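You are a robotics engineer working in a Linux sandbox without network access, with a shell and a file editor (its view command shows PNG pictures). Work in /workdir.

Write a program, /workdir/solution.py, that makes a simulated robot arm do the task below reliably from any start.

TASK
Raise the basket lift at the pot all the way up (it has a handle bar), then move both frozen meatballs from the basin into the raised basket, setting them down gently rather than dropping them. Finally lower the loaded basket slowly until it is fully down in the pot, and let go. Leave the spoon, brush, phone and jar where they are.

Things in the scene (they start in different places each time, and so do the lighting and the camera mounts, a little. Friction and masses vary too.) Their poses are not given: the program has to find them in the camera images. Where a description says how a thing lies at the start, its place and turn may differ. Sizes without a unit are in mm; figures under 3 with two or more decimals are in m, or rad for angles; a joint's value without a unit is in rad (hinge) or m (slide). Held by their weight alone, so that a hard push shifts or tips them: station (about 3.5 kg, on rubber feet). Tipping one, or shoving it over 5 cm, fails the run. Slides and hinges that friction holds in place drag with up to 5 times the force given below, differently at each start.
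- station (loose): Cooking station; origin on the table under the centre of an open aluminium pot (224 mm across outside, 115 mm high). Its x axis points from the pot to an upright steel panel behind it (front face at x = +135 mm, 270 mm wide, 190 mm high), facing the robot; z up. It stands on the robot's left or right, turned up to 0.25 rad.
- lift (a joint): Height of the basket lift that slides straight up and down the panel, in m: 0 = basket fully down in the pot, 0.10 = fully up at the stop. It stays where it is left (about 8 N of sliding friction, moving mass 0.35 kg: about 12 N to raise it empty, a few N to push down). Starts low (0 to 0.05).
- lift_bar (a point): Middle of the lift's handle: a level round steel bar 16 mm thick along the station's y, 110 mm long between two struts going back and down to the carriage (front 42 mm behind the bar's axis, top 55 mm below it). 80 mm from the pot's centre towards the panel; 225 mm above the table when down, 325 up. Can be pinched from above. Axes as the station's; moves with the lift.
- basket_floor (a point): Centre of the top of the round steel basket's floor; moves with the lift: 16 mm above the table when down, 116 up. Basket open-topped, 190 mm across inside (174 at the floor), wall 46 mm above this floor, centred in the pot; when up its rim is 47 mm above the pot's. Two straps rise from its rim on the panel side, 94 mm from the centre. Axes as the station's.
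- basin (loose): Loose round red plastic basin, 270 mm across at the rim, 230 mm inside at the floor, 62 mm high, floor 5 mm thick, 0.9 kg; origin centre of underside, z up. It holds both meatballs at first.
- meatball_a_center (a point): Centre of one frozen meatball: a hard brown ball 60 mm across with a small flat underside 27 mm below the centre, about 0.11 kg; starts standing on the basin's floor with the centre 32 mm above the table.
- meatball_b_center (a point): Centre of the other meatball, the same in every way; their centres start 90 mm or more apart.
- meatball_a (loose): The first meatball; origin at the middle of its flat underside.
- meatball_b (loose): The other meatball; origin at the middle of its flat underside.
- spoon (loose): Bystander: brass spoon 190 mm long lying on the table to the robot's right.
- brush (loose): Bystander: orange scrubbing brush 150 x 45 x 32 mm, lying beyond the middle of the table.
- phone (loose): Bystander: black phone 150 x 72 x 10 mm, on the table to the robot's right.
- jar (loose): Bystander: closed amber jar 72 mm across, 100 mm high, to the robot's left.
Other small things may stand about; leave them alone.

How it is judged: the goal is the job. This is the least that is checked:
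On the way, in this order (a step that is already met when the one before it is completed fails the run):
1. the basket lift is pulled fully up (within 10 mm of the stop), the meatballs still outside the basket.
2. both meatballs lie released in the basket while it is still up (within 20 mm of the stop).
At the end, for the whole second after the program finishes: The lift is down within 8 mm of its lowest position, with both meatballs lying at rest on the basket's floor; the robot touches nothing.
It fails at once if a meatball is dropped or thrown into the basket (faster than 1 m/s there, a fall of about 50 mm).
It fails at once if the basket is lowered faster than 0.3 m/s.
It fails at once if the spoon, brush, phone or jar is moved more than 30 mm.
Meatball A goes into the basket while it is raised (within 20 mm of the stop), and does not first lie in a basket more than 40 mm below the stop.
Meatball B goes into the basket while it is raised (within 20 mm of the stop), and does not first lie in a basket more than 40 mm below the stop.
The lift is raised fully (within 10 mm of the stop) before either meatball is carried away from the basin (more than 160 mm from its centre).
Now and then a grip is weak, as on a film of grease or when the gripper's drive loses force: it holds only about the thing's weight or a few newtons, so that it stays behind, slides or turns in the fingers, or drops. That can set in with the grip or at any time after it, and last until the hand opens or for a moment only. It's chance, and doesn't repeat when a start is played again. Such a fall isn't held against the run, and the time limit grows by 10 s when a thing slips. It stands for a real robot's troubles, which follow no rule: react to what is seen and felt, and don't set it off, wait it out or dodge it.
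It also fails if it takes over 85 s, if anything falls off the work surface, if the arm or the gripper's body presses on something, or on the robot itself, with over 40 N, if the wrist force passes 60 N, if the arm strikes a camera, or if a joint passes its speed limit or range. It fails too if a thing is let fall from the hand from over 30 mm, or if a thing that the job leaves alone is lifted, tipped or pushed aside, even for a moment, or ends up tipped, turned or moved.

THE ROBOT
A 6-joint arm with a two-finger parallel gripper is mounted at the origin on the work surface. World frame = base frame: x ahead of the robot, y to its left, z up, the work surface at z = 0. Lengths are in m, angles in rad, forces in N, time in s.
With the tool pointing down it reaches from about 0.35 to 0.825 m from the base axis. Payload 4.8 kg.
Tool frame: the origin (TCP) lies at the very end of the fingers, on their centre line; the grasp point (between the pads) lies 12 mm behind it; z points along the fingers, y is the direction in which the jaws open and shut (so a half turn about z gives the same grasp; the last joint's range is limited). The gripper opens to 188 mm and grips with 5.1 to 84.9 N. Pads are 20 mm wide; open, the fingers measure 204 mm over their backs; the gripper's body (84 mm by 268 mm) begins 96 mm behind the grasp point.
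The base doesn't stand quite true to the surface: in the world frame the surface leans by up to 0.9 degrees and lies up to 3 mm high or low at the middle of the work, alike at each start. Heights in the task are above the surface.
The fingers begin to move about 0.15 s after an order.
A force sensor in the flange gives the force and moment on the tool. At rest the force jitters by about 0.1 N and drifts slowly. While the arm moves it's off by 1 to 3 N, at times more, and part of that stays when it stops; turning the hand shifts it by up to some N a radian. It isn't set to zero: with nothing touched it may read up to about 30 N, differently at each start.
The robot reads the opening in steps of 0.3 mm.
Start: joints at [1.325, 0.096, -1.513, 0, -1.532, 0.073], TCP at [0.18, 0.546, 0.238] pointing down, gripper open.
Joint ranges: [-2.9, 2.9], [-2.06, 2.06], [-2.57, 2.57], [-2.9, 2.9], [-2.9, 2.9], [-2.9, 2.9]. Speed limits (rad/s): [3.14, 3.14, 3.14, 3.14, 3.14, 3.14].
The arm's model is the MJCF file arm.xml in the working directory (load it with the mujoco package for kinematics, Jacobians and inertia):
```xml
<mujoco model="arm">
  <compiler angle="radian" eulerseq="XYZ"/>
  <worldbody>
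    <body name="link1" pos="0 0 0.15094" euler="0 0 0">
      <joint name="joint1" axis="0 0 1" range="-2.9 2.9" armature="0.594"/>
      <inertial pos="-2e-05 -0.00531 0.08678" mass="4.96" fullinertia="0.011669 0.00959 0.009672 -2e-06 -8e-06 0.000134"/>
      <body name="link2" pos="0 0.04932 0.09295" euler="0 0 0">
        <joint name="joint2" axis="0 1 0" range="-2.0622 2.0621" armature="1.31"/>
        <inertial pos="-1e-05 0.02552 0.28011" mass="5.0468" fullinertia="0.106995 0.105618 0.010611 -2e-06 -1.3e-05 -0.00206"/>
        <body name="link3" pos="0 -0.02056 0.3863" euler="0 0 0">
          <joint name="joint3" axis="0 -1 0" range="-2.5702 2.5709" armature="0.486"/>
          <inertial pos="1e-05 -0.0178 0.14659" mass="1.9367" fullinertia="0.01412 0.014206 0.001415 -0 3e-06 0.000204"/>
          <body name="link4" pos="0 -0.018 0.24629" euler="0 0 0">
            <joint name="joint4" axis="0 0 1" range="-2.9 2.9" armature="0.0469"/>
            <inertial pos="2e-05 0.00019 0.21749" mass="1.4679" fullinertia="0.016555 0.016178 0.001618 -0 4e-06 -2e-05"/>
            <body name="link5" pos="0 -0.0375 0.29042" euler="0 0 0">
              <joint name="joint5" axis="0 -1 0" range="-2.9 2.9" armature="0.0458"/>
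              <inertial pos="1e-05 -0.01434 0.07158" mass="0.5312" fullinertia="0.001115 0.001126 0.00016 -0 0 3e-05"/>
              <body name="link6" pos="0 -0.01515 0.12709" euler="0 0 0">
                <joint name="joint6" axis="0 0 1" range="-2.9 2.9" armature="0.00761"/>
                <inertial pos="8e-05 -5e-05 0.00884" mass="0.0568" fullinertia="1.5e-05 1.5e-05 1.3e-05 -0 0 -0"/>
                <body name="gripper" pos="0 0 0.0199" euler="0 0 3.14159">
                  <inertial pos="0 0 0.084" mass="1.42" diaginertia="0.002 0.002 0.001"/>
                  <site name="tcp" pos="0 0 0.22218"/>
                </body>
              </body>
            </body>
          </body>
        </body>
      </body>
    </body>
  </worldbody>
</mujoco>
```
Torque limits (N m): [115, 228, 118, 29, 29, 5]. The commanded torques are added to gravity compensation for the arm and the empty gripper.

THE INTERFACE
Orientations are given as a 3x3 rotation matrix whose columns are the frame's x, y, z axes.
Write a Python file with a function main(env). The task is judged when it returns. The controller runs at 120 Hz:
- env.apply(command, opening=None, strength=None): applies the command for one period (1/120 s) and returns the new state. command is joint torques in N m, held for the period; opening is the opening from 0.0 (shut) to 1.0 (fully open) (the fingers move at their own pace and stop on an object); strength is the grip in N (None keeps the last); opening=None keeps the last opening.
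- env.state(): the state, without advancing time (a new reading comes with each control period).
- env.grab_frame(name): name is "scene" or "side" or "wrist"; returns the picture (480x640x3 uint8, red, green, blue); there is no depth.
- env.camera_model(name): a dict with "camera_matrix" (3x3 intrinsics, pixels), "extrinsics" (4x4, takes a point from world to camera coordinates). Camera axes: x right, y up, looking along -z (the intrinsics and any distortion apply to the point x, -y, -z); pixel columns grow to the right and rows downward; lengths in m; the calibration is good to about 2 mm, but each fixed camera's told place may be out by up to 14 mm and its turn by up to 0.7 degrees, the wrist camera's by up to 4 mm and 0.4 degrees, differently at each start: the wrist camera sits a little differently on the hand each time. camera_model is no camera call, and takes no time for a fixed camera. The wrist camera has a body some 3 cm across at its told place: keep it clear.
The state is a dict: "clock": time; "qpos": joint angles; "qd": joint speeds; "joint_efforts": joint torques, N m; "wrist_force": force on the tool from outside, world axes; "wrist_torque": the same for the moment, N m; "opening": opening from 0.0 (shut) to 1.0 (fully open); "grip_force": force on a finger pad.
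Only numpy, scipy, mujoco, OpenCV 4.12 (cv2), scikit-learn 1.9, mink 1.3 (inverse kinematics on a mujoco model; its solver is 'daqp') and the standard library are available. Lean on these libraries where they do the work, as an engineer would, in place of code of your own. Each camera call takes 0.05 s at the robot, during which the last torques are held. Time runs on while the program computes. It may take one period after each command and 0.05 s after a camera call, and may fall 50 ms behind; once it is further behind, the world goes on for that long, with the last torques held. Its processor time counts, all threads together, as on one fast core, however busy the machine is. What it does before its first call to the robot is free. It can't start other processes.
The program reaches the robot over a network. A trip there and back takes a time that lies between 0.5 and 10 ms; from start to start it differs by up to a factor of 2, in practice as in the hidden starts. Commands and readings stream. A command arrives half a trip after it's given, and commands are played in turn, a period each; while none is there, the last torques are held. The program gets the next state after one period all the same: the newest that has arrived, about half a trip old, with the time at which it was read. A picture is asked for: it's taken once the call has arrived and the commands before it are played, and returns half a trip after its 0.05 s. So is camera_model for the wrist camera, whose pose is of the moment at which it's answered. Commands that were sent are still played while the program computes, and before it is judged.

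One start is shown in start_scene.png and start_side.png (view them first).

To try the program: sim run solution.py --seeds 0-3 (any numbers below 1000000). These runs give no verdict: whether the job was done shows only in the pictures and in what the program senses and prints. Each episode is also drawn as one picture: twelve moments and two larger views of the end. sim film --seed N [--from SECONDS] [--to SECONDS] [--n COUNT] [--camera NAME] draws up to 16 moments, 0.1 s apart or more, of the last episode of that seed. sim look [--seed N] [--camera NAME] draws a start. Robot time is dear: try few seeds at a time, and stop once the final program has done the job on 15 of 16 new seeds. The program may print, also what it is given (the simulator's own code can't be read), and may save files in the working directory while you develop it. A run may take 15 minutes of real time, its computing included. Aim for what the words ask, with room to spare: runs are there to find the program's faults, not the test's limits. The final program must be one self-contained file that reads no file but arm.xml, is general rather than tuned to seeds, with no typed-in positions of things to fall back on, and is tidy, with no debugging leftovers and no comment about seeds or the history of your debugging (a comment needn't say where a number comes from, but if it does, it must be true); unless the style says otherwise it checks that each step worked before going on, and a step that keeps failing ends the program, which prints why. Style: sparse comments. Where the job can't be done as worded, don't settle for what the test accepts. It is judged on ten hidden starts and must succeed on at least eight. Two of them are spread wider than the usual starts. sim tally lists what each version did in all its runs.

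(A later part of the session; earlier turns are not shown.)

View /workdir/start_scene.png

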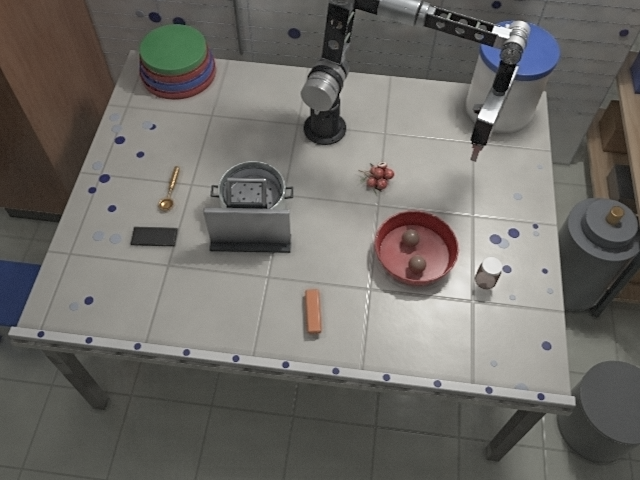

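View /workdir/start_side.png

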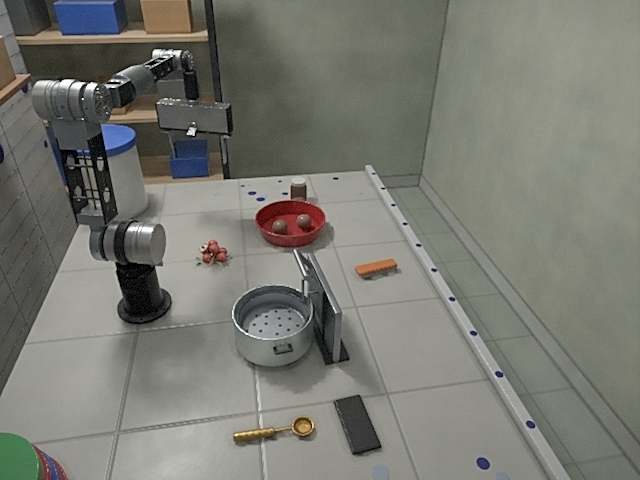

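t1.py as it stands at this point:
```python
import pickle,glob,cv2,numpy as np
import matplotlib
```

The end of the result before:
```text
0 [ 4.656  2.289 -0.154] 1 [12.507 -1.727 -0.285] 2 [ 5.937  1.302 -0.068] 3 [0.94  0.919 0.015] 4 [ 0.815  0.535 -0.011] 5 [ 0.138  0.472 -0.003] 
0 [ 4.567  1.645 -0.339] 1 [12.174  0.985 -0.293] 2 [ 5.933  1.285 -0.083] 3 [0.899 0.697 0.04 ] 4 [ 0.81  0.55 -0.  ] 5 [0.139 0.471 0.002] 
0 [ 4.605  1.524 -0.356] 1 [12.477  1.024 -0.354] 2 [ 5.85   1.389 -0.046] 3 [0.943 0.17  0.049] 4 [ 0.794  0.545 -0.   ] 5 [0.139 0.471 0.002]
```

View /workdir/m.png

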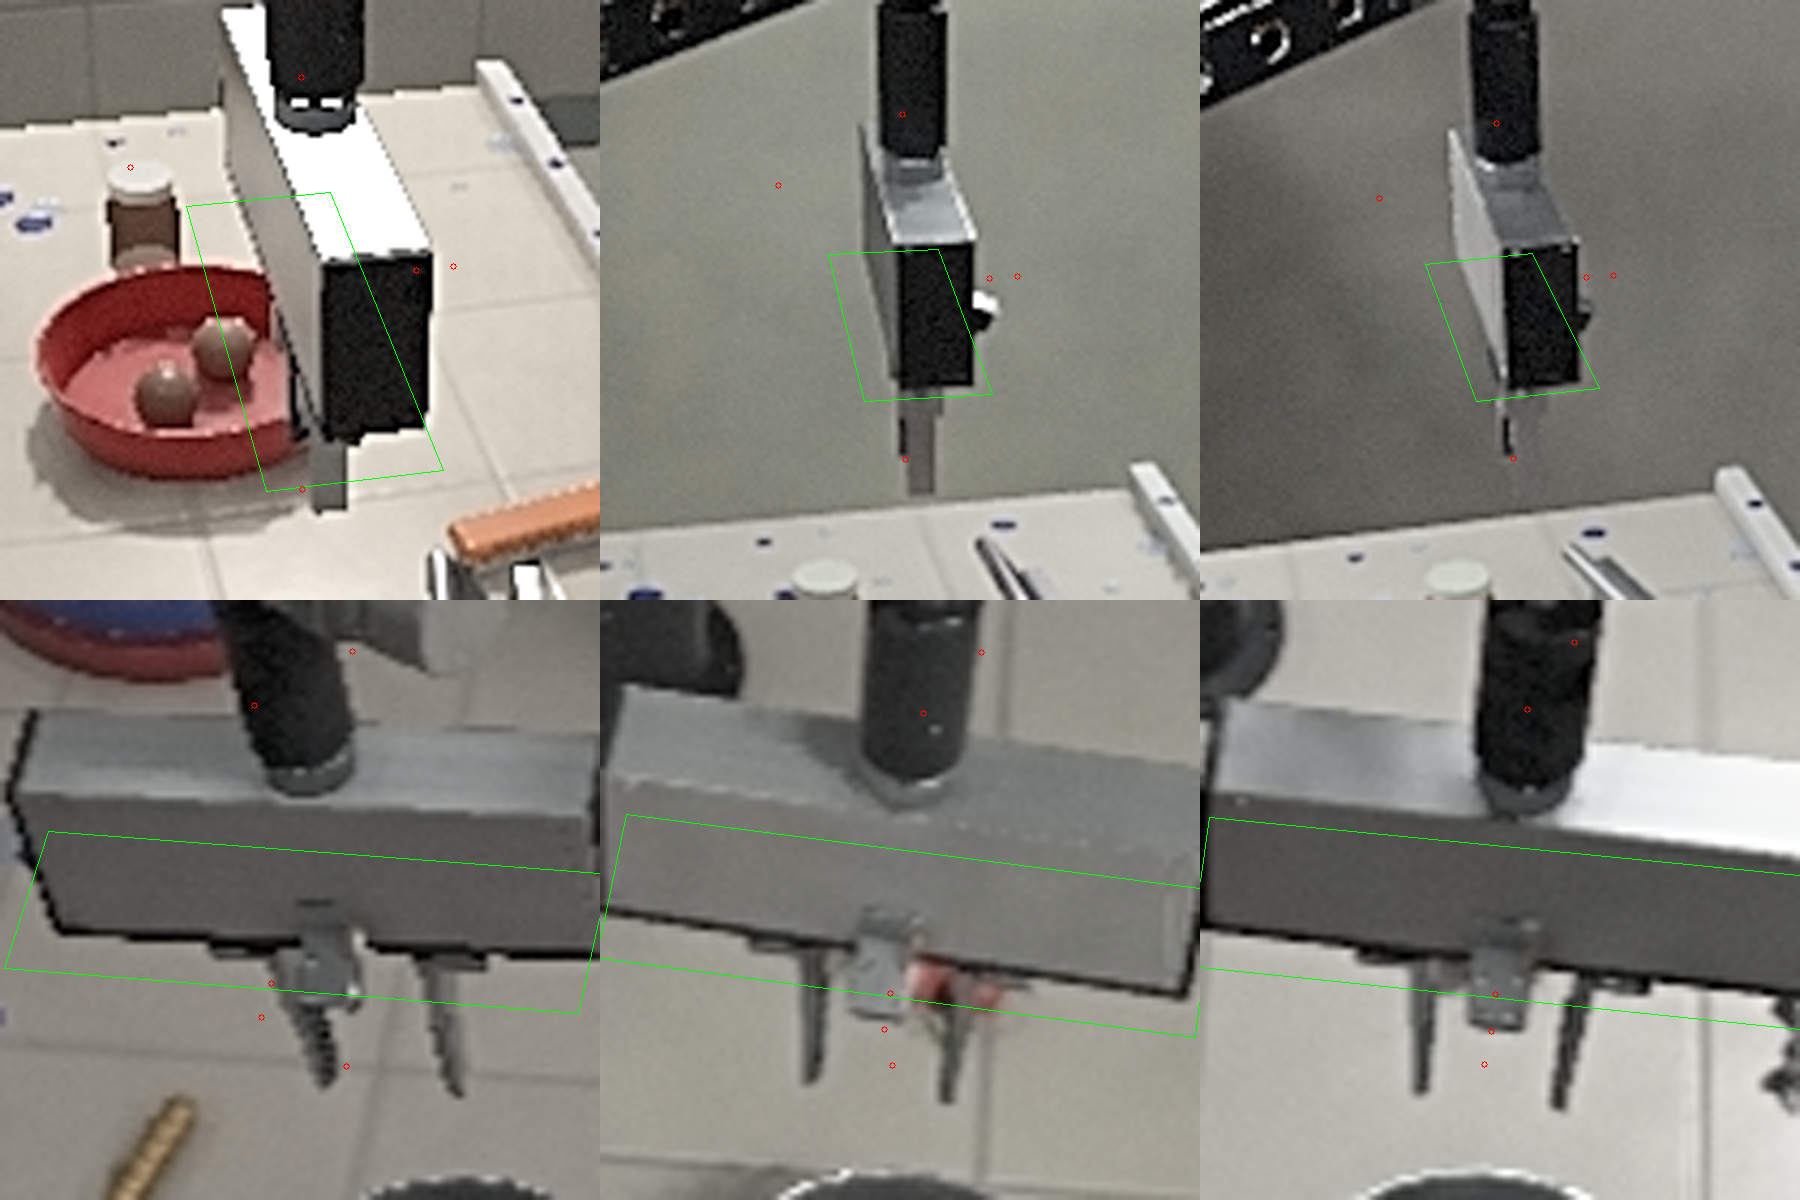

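```bash
cd /workdir; cat > p1.py <<'E'
"""Raises the basket lift, loads both meatballs into the basket and lowers it into the pot."""
from collections import deque

import cv2
import mujoco
import numpy as np
from scipy.optimize import least_squares

cv2.setNumThreads(1)

DT = 1 / 120
UP = np.array([0.0, 0.0, 1.0])
MAX_GAP = 0.188

POT_RADIUS, POT_HEIGHT = 0.110, 0.115
PANEL_FRONT, PANEL_BACK, PANEL_HALF, PANEL_HEIGHT = 0.135, 0.155, 0.135, 0.190
BAR_X, BAR_Z, BAR_RADIUS, BAR_HALF = 0.080, 0.225, 0.008, 0.055
TRAVEL = 0.100
BASKET_FLOOR, BASKET_WALL, BASKET_FLOOR_RADIUS, BASKET_RADIUS = 0.016, 0.046, 0.087, 0.095
BASIN_RADIUS, BASIN_FLOOR_RADIUS, BASIN_HEIGHT, BASIN_FLOOR = 0.135, 0.115, 0.062, 0.005
BALL_RADIUS, BALL_STAND = 0.030, 0.027

MAP_CORNER, MAP_SHAPE, MAP_CELL = np.array([0.1, -0.75]), (225, 375), 0.004


class Failure(Exception):
    pass


def rot_z(angle):
    c, s = np.cos(angle), np.sin(angle)
    return np.array([[c, -s, 0], [s, c, 0], [0, 0, 1.0]])


def unit(v):
    return v / np.linalg.norm(v, axis=-1, keepdims=True)


# ---------------------------------------------------------------- vision

class View:
    """A picture with its camera. Wrist views also know the hand's axes and what the hand hides."""

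    def __init__(self, image, model):
        self.image = image
        self.gray = cv2.cvtColor(image, cv2.COLOR_RGB2GRAY).astype(np.float32)
        E = np.diag([1.0, -1.0, -1.0]) @ np.array(model["extrinsics"], float)[:3]
        self.P = np.array(model["camera_matrix"], float) @ E[:, :3]
        self.origin = -E[:, :3].T @ E[:, 3]
        self.hand_axes = None
        self.clear = np.pad(np.ones(np.subtract(self.gray.shape, 8), np.uint8), 4)

    def attach(self, tcp, axes, gap):
        self.hand_axes = axes
        parts = [[(x, y, z) for x in (-0.03, 0.033) for y in (-0.134, 0.134) for z in (-0.112, -0.15)]]
        for side in (-1, 1):
            parts.append([(x * width, side * (gap / 2 + y), z)
                          for z, width, back in ((0.005, 0.015, 0.012), (-0.11, 0.02, 0.03))
                          for x in (-1, 1) for y in (-0.005, back)])
        for corners in parts:
            pixels = self.project(tcp + np.array(corners) @ axes.T)
            cv2.fillConvexPoly(self.clear, cv2.convexHull(pixels.astype(np.int32)), 0)

    def project(self, points):
        p = (points - self.origin) @ self.P.T
        return p[..., :2] / np.maximum(p[..., 2:], 1e-3)

    def rays(self, pixels):
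        return unit(np.column_stack([pixels, np.ones(len(pixels))]) @ np.linalg.inv(self.P).T)

    def on_level(self, ray, z):
        return self.origin + ray * (z - self.origin[2]) / ray[2]

    def sees(self, pixels):
        return sample(self.clear, pixels[None])[0] > 0

    def top_down(self, image, z):
        H = self.P @ np.column_stack([[MAP_CELL, 0, 0], [0, MAP_CELL, 0], np.r_[MAP_CORNER, z] - self.origin])
        return cv2.warpPerspective(image, H, MAP_SHAPE, flags=cv2.INTER_LINEAR | cv2.WARP_INVERSE_MAP,
                                   borderMode=cv2.BORDER_REPLICATE)

    def redness(self):
        red, green, _ = cv2.split(self.image.astype(np.float32))
        return 200 * (red - green) / (red + green + 10)

    def edge_profiles(self, points, tangents, reach):
        """Pixels and normals of model edges, and the brightness slope at offsets across them."""
        pixels = self.project(points)
        normals = unit(self.project(points + 1e-3 * tangents) - pixels)[:, ::-1] * [-1, 1]
        offsets = np.arange(-reach - 1, reach + 1.1, 0.25)
        along = normals[:, None, ::-1] * [1, -1]
        across = pixels[:, None] + offsets[:, None] * normals[:, None]
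        values = np.mean([sample(self.gray, across + k * along) for k in (-1.5, 0, 1.5)], 0)
        return pixels, normals, offsets[4:-4], (values[:, 8:] - values[:, :-8]) * self.sees(pixels)[:, None]


def sample(image, pixels):
    return cv2.remap(image, pixels.astype(np.float32), None, cv2.INTER_LINEAR)


def find_ring(views, images, z, radius, slack):
    """Centre and score of the level circle that the views agree on to within slack."""
    n = int(radius / MAP_CELL) + 4
    y, x = np.mgrid[-n:n + 1, -n:n + 1]
    ring = np.exp(-0.5 * (np.hypot(x, y) - radius / MAP_CELL) ** 2)
    ring = ring / ring.sum() * np.exp(2j * np.arctan2(y, x))
    cells = round(slack / MAP_CELL)
    disc = cv2.getStructuringElement(cv2.MORPH_ELLIPSE, (2 * cells + 1,) * 2)
    scores = []
    for view, image in zip(views, images):
        flat = cv2.GaussianBlur(view.top_down(image, z), (0, 0), 0.7)
        slope = cv2.Sobel(flat, cv2.CV_32F, 1, 0) + 1j * cv2.Sobel(flat, cv2.CV_32F, 0, 1)
        slope = slope ** 2 / (np.abs(slope) ** 2 + 40.0 ** 2)
        match = cv2.filter2D(slope.real.copy(), -1, ring.real) + cv2.filter2D(slope.imag.copy(), -1, ring.imag)
        scores.append(cv2.dilate(match, disc))
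    score = cv2.GaussianBlur(np.mean(scores, 0), (0, 0), cells / 2)
    _, best, _, cell = cv2.minMaxLoc(score)
    return MAP_CORNER + MAP_CELL * np.array(cell), best


def arc_edge(radius, z, count):
    a = np.linspace(0.9, 2 * np.pi - 0.9, count)
    return (np.column_stack([radius * np.cos(a), radius * np.sin(a), np.full(count, z)]),
            np.column_stack([-np.sin(a), np.cos(a), np.zeros(count)]))


def line_edge(a, b, count):
    return np.linspace(a, b, count), np.tile(unit(np.subtract(b, a)), (count, 1))


class Station:
    """The station's pose and lift height, fitted to edges in wrist views."""

    X, Y, Z, YAW, LIFT, RIM = range(6)

    def __init__(self, xy):
        self.params = np.r_[xy, 0.0, 0.0, 0.0, POT_RADIUS]

    yaw = property(lambda self: self.params[self.YAW])
    lift = property(lambda self: self.params[self.LIFT])
    table = property(lambda self: self.params[self.Z])

    def to_world(self, points):
        return np.asarray(points) @ rot_z(self.yaw).T + self.params[:3]

    def to_local(self, points):
        return (points - self.params[:3]) @ rot_z(self.yaw)

    def edges(self, params, view, parts):
        R, lift = rot_z(params[self.YAW]), params[self.LIFT]
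        edges = []
        if "pot" in parts:
            edges.append(arc_edge(params[self.RIM], POT_HEIGHT, 60))
        if "panel" in parts:
            for x in (PANEL_FRONT, PANEL_BACK):
                edges.append(line_edge([x, -0.125, PANEL_HEIGHT], [x, 0.125, PANEL_HEIGHT], 24))
        if "bar" in parts:
            middle, half = np.array([BAR_X, 0, BAR_Z + lift]), np.array([0, BAR_HALF - 0.008, 0])
            sight = middle - (view.origin - params[:3]) @ R
            outline = BAR_RADIUS * unit(np.array([sight[2], 0, -sight[0]]))
            for centre in (middle - outline, middle + outline):
                edges.append(line_edge(centre - half, centre + half, 20))
        if "basket" in parts:
            edges.append(arc_edge(BASKET_RADIUS, BASKET_FLOOR + BASKET_WALL + lift, 12))
        points, tangents = (np.vstack(column) for column in zip(*edges))
        return points @ R.T + params[:3], tangents @ R.T

    def support(self, params, views, parts, reach=0.75):
        """How well the pictures bear out these edges, from 0 to 1."""
        total = seen = 0
        for view in views:
            pixels, _, _, slope = view.edge_profiles(*self.edges(params, view, parts), reach)
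            total += np.tanh(np.abs(slope).max(1) / 20).sum()
            seen += view.sees(pixels).sum()
        return total / (seen + 3)

    def scan(self, views, index, values, parts, reach):
        trials = np.tile(self.params, (len(values), 1))
        trials[:, index] = values
        self.params = max(trials, key=lambda params: self.support(params, views, parts, reach))

    def refine(self, views, parts, reaches):
        """Fits the model. Several views also give the wrist camera's offset, which is returned."""
        several = len(views) > 1
        loose = 1.0 if several else 1e-3
        spread = np.array([0.02, 0.02, 0.01 * loose, 0.1, 0.02, 0.002 * loose, 0.002 * loose, 0.002 * loose])
        start = np.r_[self.params, 0, 0]

        def model(x, view, part):
            points, tangents = self.edges(x[:6], view, part)
            return points - view.hand_axes[:, :2] @ x[6:], tangents

        def match(x, view, part, reach):
            pixels, normals, offsets, slope = view.edge_profiles(*model(x, view, [part]), reach)
            # The pot's inner wall is darker than its rim.
            strength = (slope if part == "pot" else np.abs(slope)) * np.exp(-0.5 * (offsets / reach) ** 2)
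            return pixels + normals * offsets[strength.argmax(1), None], normals * (strength.max(1) > 8)[:, None]

        def residuals(u, matches):
            return np.concatenate([((view.project(model(start + u * spread, view, parts)[0]) - found) * normals).sum(1)
                                   for view, (found, normals) in zip(views, matches)] + [u])

        u = np.zeros(8)
        for reach in reaches:
            matches = [[np.vstack(c) for c in zip(*(match(start + u * spread, view, part, reach) for part in parts))]
                       for view in views]
            u = least_squares(residuals, u, loss="soft_l1", f_scale=0.7, max_nfev=6, args=(matches,)).x
        x = start + u * spread
        self.params, offset = x[:6], np.r_[x[6:], 0]
        for view in views:
            view.origin = view.origin + view.hand_axes @ offset
        return offset

    def fit(self, views):
        offset = self.refine(views, ("pot", "panel"), (9, 5, 3))
        self.scan(views, self.LIFT, np.arange(-0.006, TRAVEL + 0.007, 0.002), ("bar", "basket"), 1.0)
        offset += self.refine(views, ("pot", "panel", "bar"), (2, 1.5))
        return offset

    def confidence(self, views):
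        return min(self.support(self.params, views, [part]) for part in ("pot", "panel", "bar"))

    @classmethod
    def detect(cls, view):
        smooth = cv2.GaussianBlur(view.gray, (0, 0), 1.5)
        station = cls(find_ring([view], [smooth], POT_HEIGHT, POT_RADIUS, MAP_CELL)[0])
        station.scan([view], cls.YAW, np.arange(-0.7, 0.7, 0.015), ("panel",), 5)
        return station
E
cat > t1.py <<'E'
from p1 import *
import pickle,glob,time
np.set_printoptions(precision=4,suppress=True)
R=[]
for f in sorted(glob.glob('data/p_*')):
    out,L,_,_=pickle.load(open(f,'rb'))
    V=[]
    for (n,im,m,(p,Rr)),g in zip(out[3:6],(.188,.056,.056)):
        v=View(im,m); v.attach(p,Rr,g); V.append(v)
    t=time.time(); s=Station.detect(V[0]); print(s.params,time.time()-t)
    o=s.fit(V); print(s.params,o,time.time()-t,[round(s.support(s.params,V,[p]),2) for p in ('pot','panel','bar','basket')])
    print(np.array([s.support(np.r_[s.params[:4],l,.11],V,('bar','basket'),1.) for l in np.arange(0,.1,.005)]).round(2))
    row=[]
    for v in V:
        im=cv2.resize((v.image[...,::-1]*(.6+.4*v.clear[...,None])).astype(np.uint8),None,fx=1.5,fy=1.5)
        for p in v.project(s.edges(s.params,v,('pot','panel','bar','basket'))[0]): cv2.circle(im,tuple(((p+.5)*1.5).astype(int)),1,(0,0,255),-1)
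        row.append(im[:660,120:800])
    R.append(np.hstack(row))
    for k in (-3,-2):
        im=out[k][1]; print(np.median(im.reshape(-1,3),0))
cv2.imwrite('m.png',np.vstack(R))
E
python t1.py
```

View /workdir/m.png

```text
[ 0.496 -0.306  0.    -0.205  0.     0.11 ] 0.04227924346923828
[ 0.4982 -0.3    -0.0003 -0.1981  0.0363  0.1082] [ 0.0035 -0.0022  0.    ] 0.17118501663208008 [np.float64(0.98), np.float64(0.79), np.float64(0.72), np.float64(0.87)]
[0.61 0.53 0.49 0.57 0.59 0.62 0.7  0.8  0.71 0.72 0.79 0.76 0.7  0.67
 0.58 0.56 0.54 0.57 0.58 0.58]
[159. 153. 146.]
[192. 131. 126.]
[0.556 0.198 0.    0.035 0.    0.11 ] 0.03366565704345703
[ 0.5559  0.1972 -0.0016  0.0251  0.0349  0.1084] [0.0013 0.001  0.    ] 0.16244292259216309 [np.float64(0.97), np.float64(0.76), np.float64(0.57), np.float64(0.89)]
[0.59 0.54 0.55 0.59 0.57 0.57 0.65 0.7  0.61 0.59 0.62 0.57 0.52 0.49
 0.48 0.45 0.48 0.5  0.51 0.5 ]
[149. 139. 134.]
[177. 138. 129.]
[0.576 0.218 0.    0.215 0.    0.11 ] 0.03307032585144043
[ 0.5771  0.2156 -0.0023  0.2077 -0.0045  0.1082] [0.0029 0.0033 0.    ] 0.16789698600769043 [np.float64(0.97), np.float64(0.75), np.float64(0.79), np.float64(0.5)]
[0.74 0.7  0.71 0.73 0.69 0.69 0.62 0.67 0.67 0.62 0.6  0.57 0.52 0.47
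 0.46 0.47 0.48 0.46 0.49 0.48]
[152. 140. 136.]
[181. 147. 143.]
```

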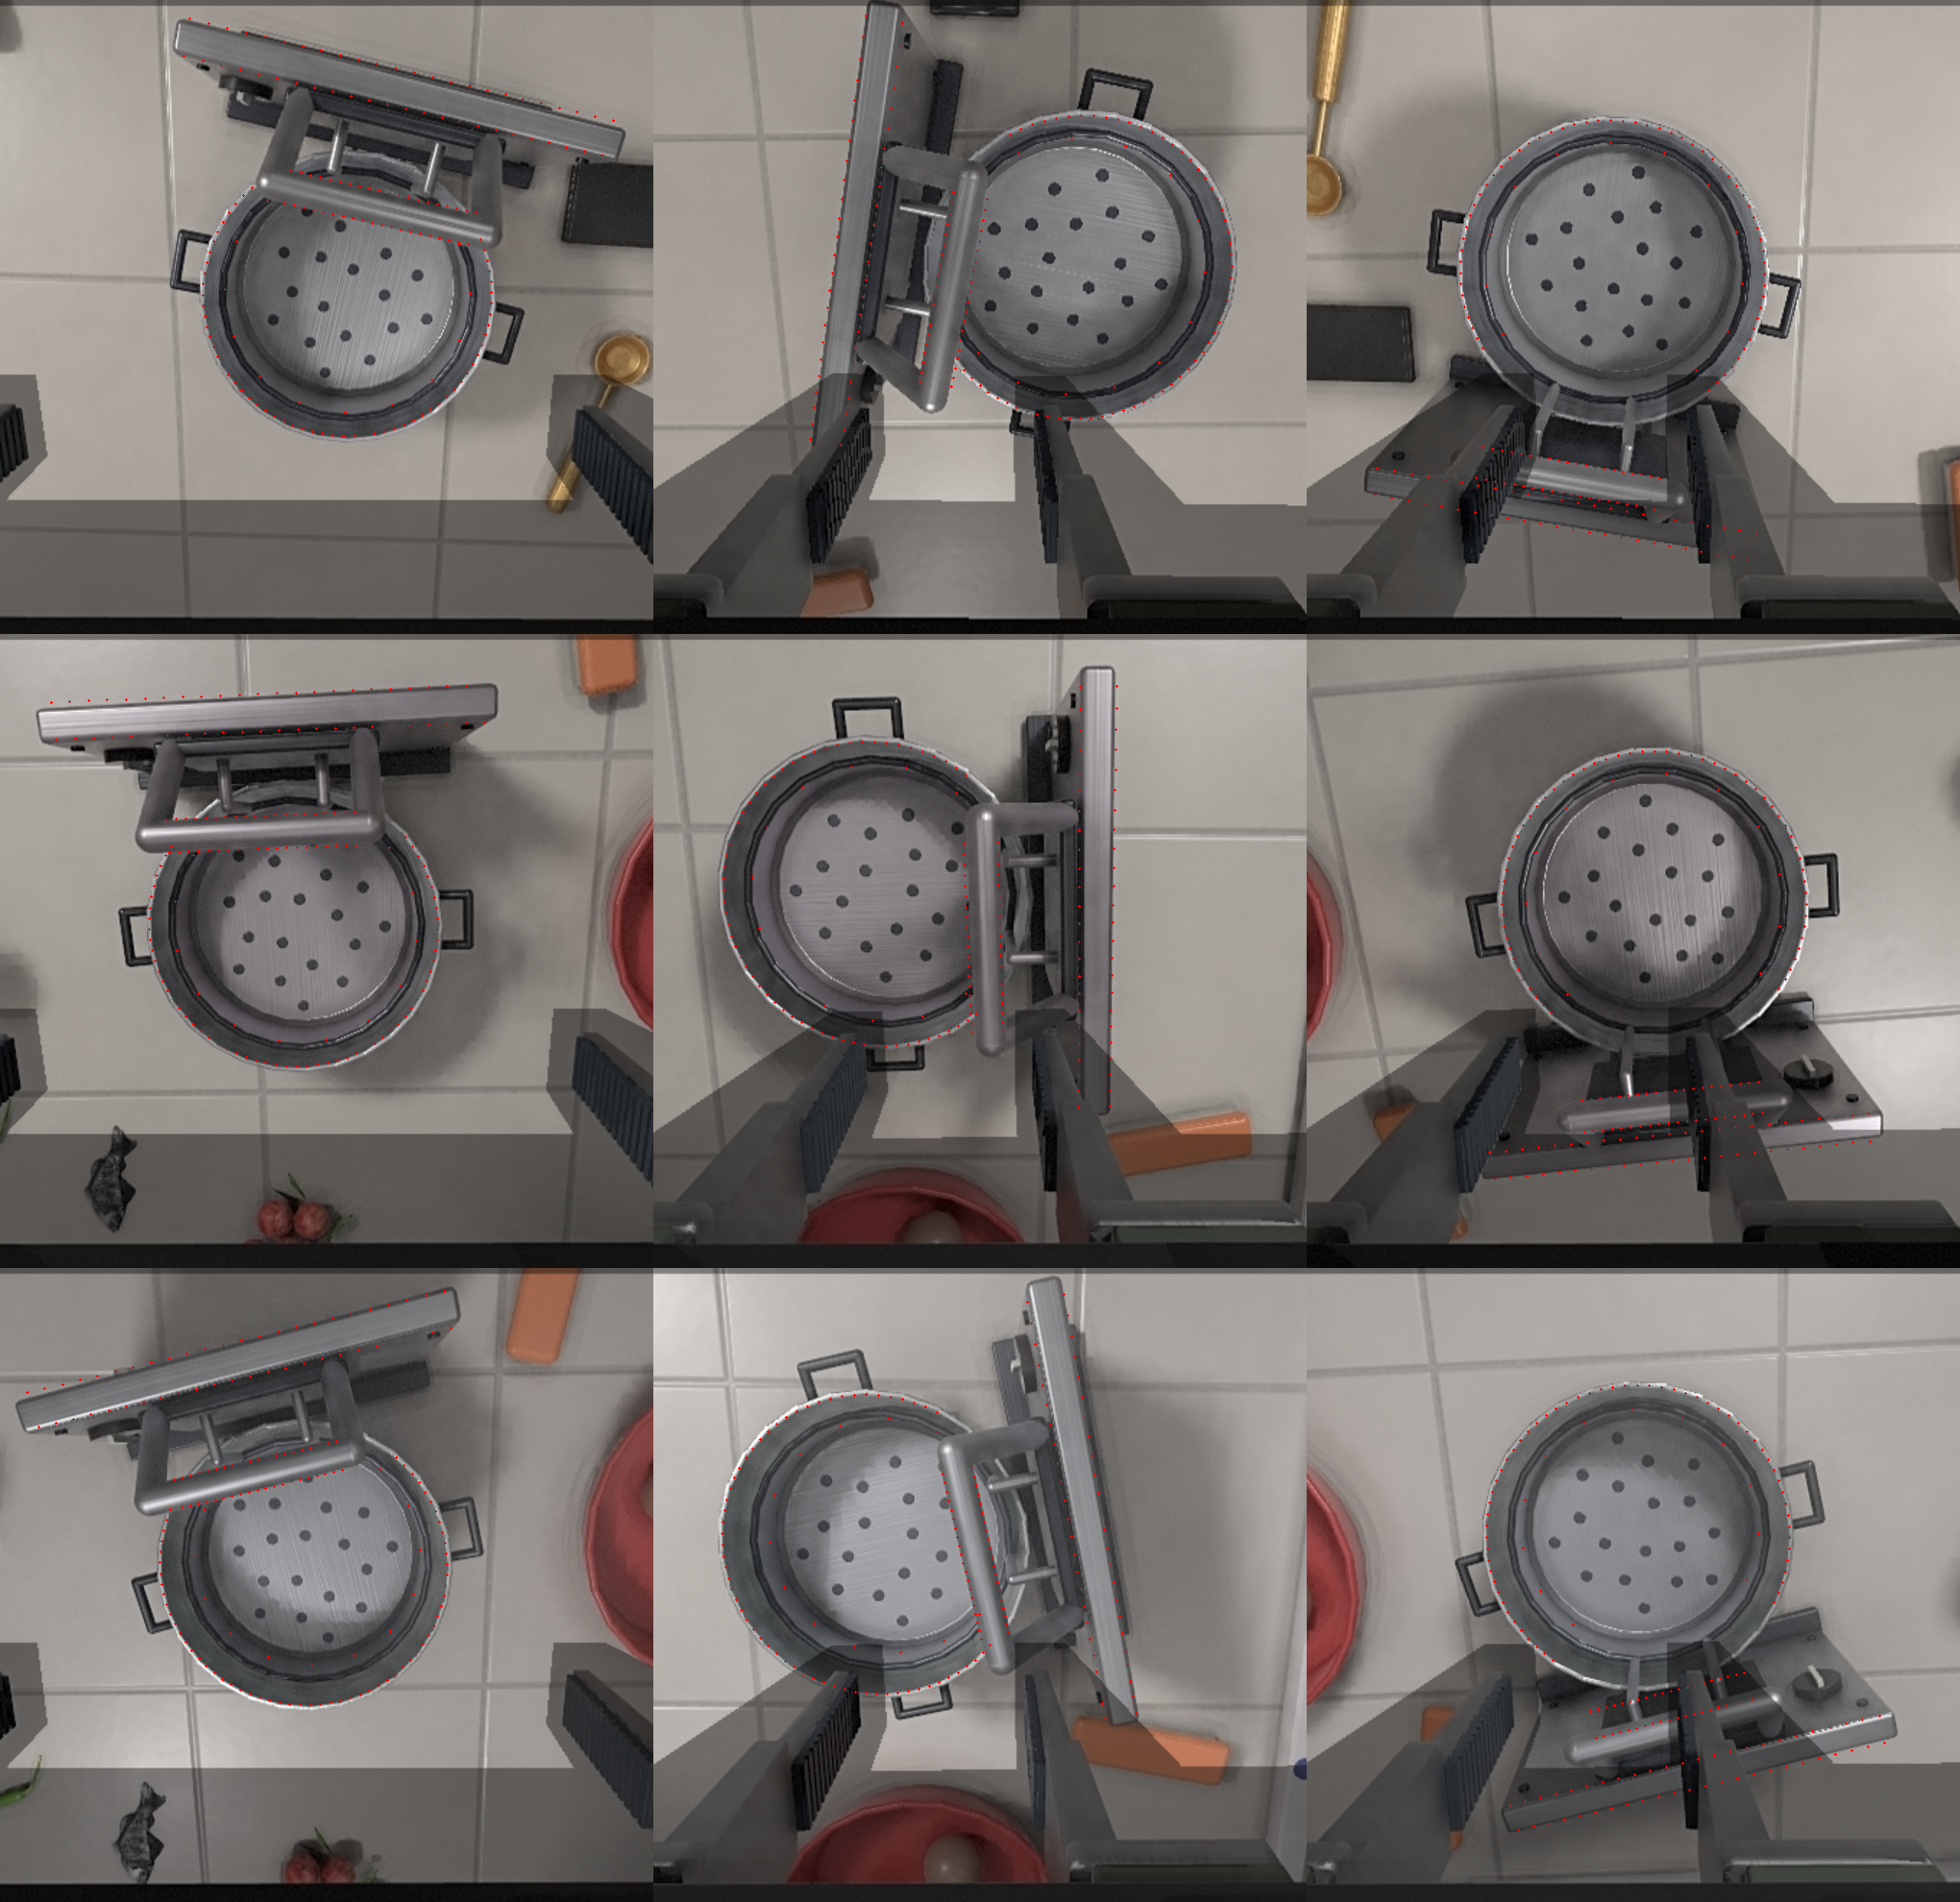

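```bash
cd /workdir; cat > t2.py <<'E'
from p1 import *
import pickle,glob
R=[]
for f in sorted(glob.glob('data/p_*')):
    out,L,_,_=pickle.load(open(f,'rb'))
    row=[]
    for k in (-3,0):
        im=cv2.GaussianBlur(out[k][1].astype(np.float32),(0,0),1)+4
        a=np.log(im[...,0]/im[...,1]); b=np.log(im[...,1]/im[...,2])
        row+=[np.clip(a*400,0,255),np.clip(b*800+40,0,255)] if k==-3 else [np.clip(b*800+40,0,255)]
        if k==-3:
          for x,y in {'508':[(338,140),(285,215),(100,100),(315,340),(260,130)],'564':[(318,125),(295,240),(100,100),(250,180)],'588':[(320,135),(268,215),(100,100),(330,220)]}[f[7:10]]: print(f,x,y,im[y,x].round(),a[y,x].round(2),b[y,x].round(2))
    R.append(np.hstack(row))
cv2.imwrite('m.png',cv2.applyColorMap(np.vstack(R).astype(np.uint8),cv2.COLORMAP_TURBO))
E
python t2.py
```

View /workdir/m.png

```text
data/p_508_-286.pkl 338 140 [98. 76. 66.] 0.26 0.14
data/p_508_-286.pkl 285 215 [153. 135. 125.] 0.13 0.07
data/p_508_-286.pkl 100 100 [170. 164. 156.] 0.04 0.05
data/p_508_-286.pkl 315 340 [108.  94.  88.] 0.14 0.07
data/p_508_-286.pkl 260 130 [152.  73.  73.] 0.73 0.0
data/p_564_178.pkl 318 125 [142. 120. 109.] 0.17 0.1
data/p_564_178.pkl 295 240 [117.  95.  85.] 0.2 0.12
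data/p_564_178.pkl 100 100 [162. 157. 151.] 0.03 0.04
data/p_564_178.pkl 250 180 [152.  72.  72.] 0.75 0.0
data/p_588_206.pkl 320 135 [141. 111. 100.] 0.23 0.11
data/p_588_206.pkl 268 215 [131. 105.  95.] 0.22 0.11
data/p_588_206.pkl 100 100 [192. 187. 183.] 0.03 0.02
data/p_588_206.pkl 330 220 [178.  98.  98.] 0.59 -0.0
```

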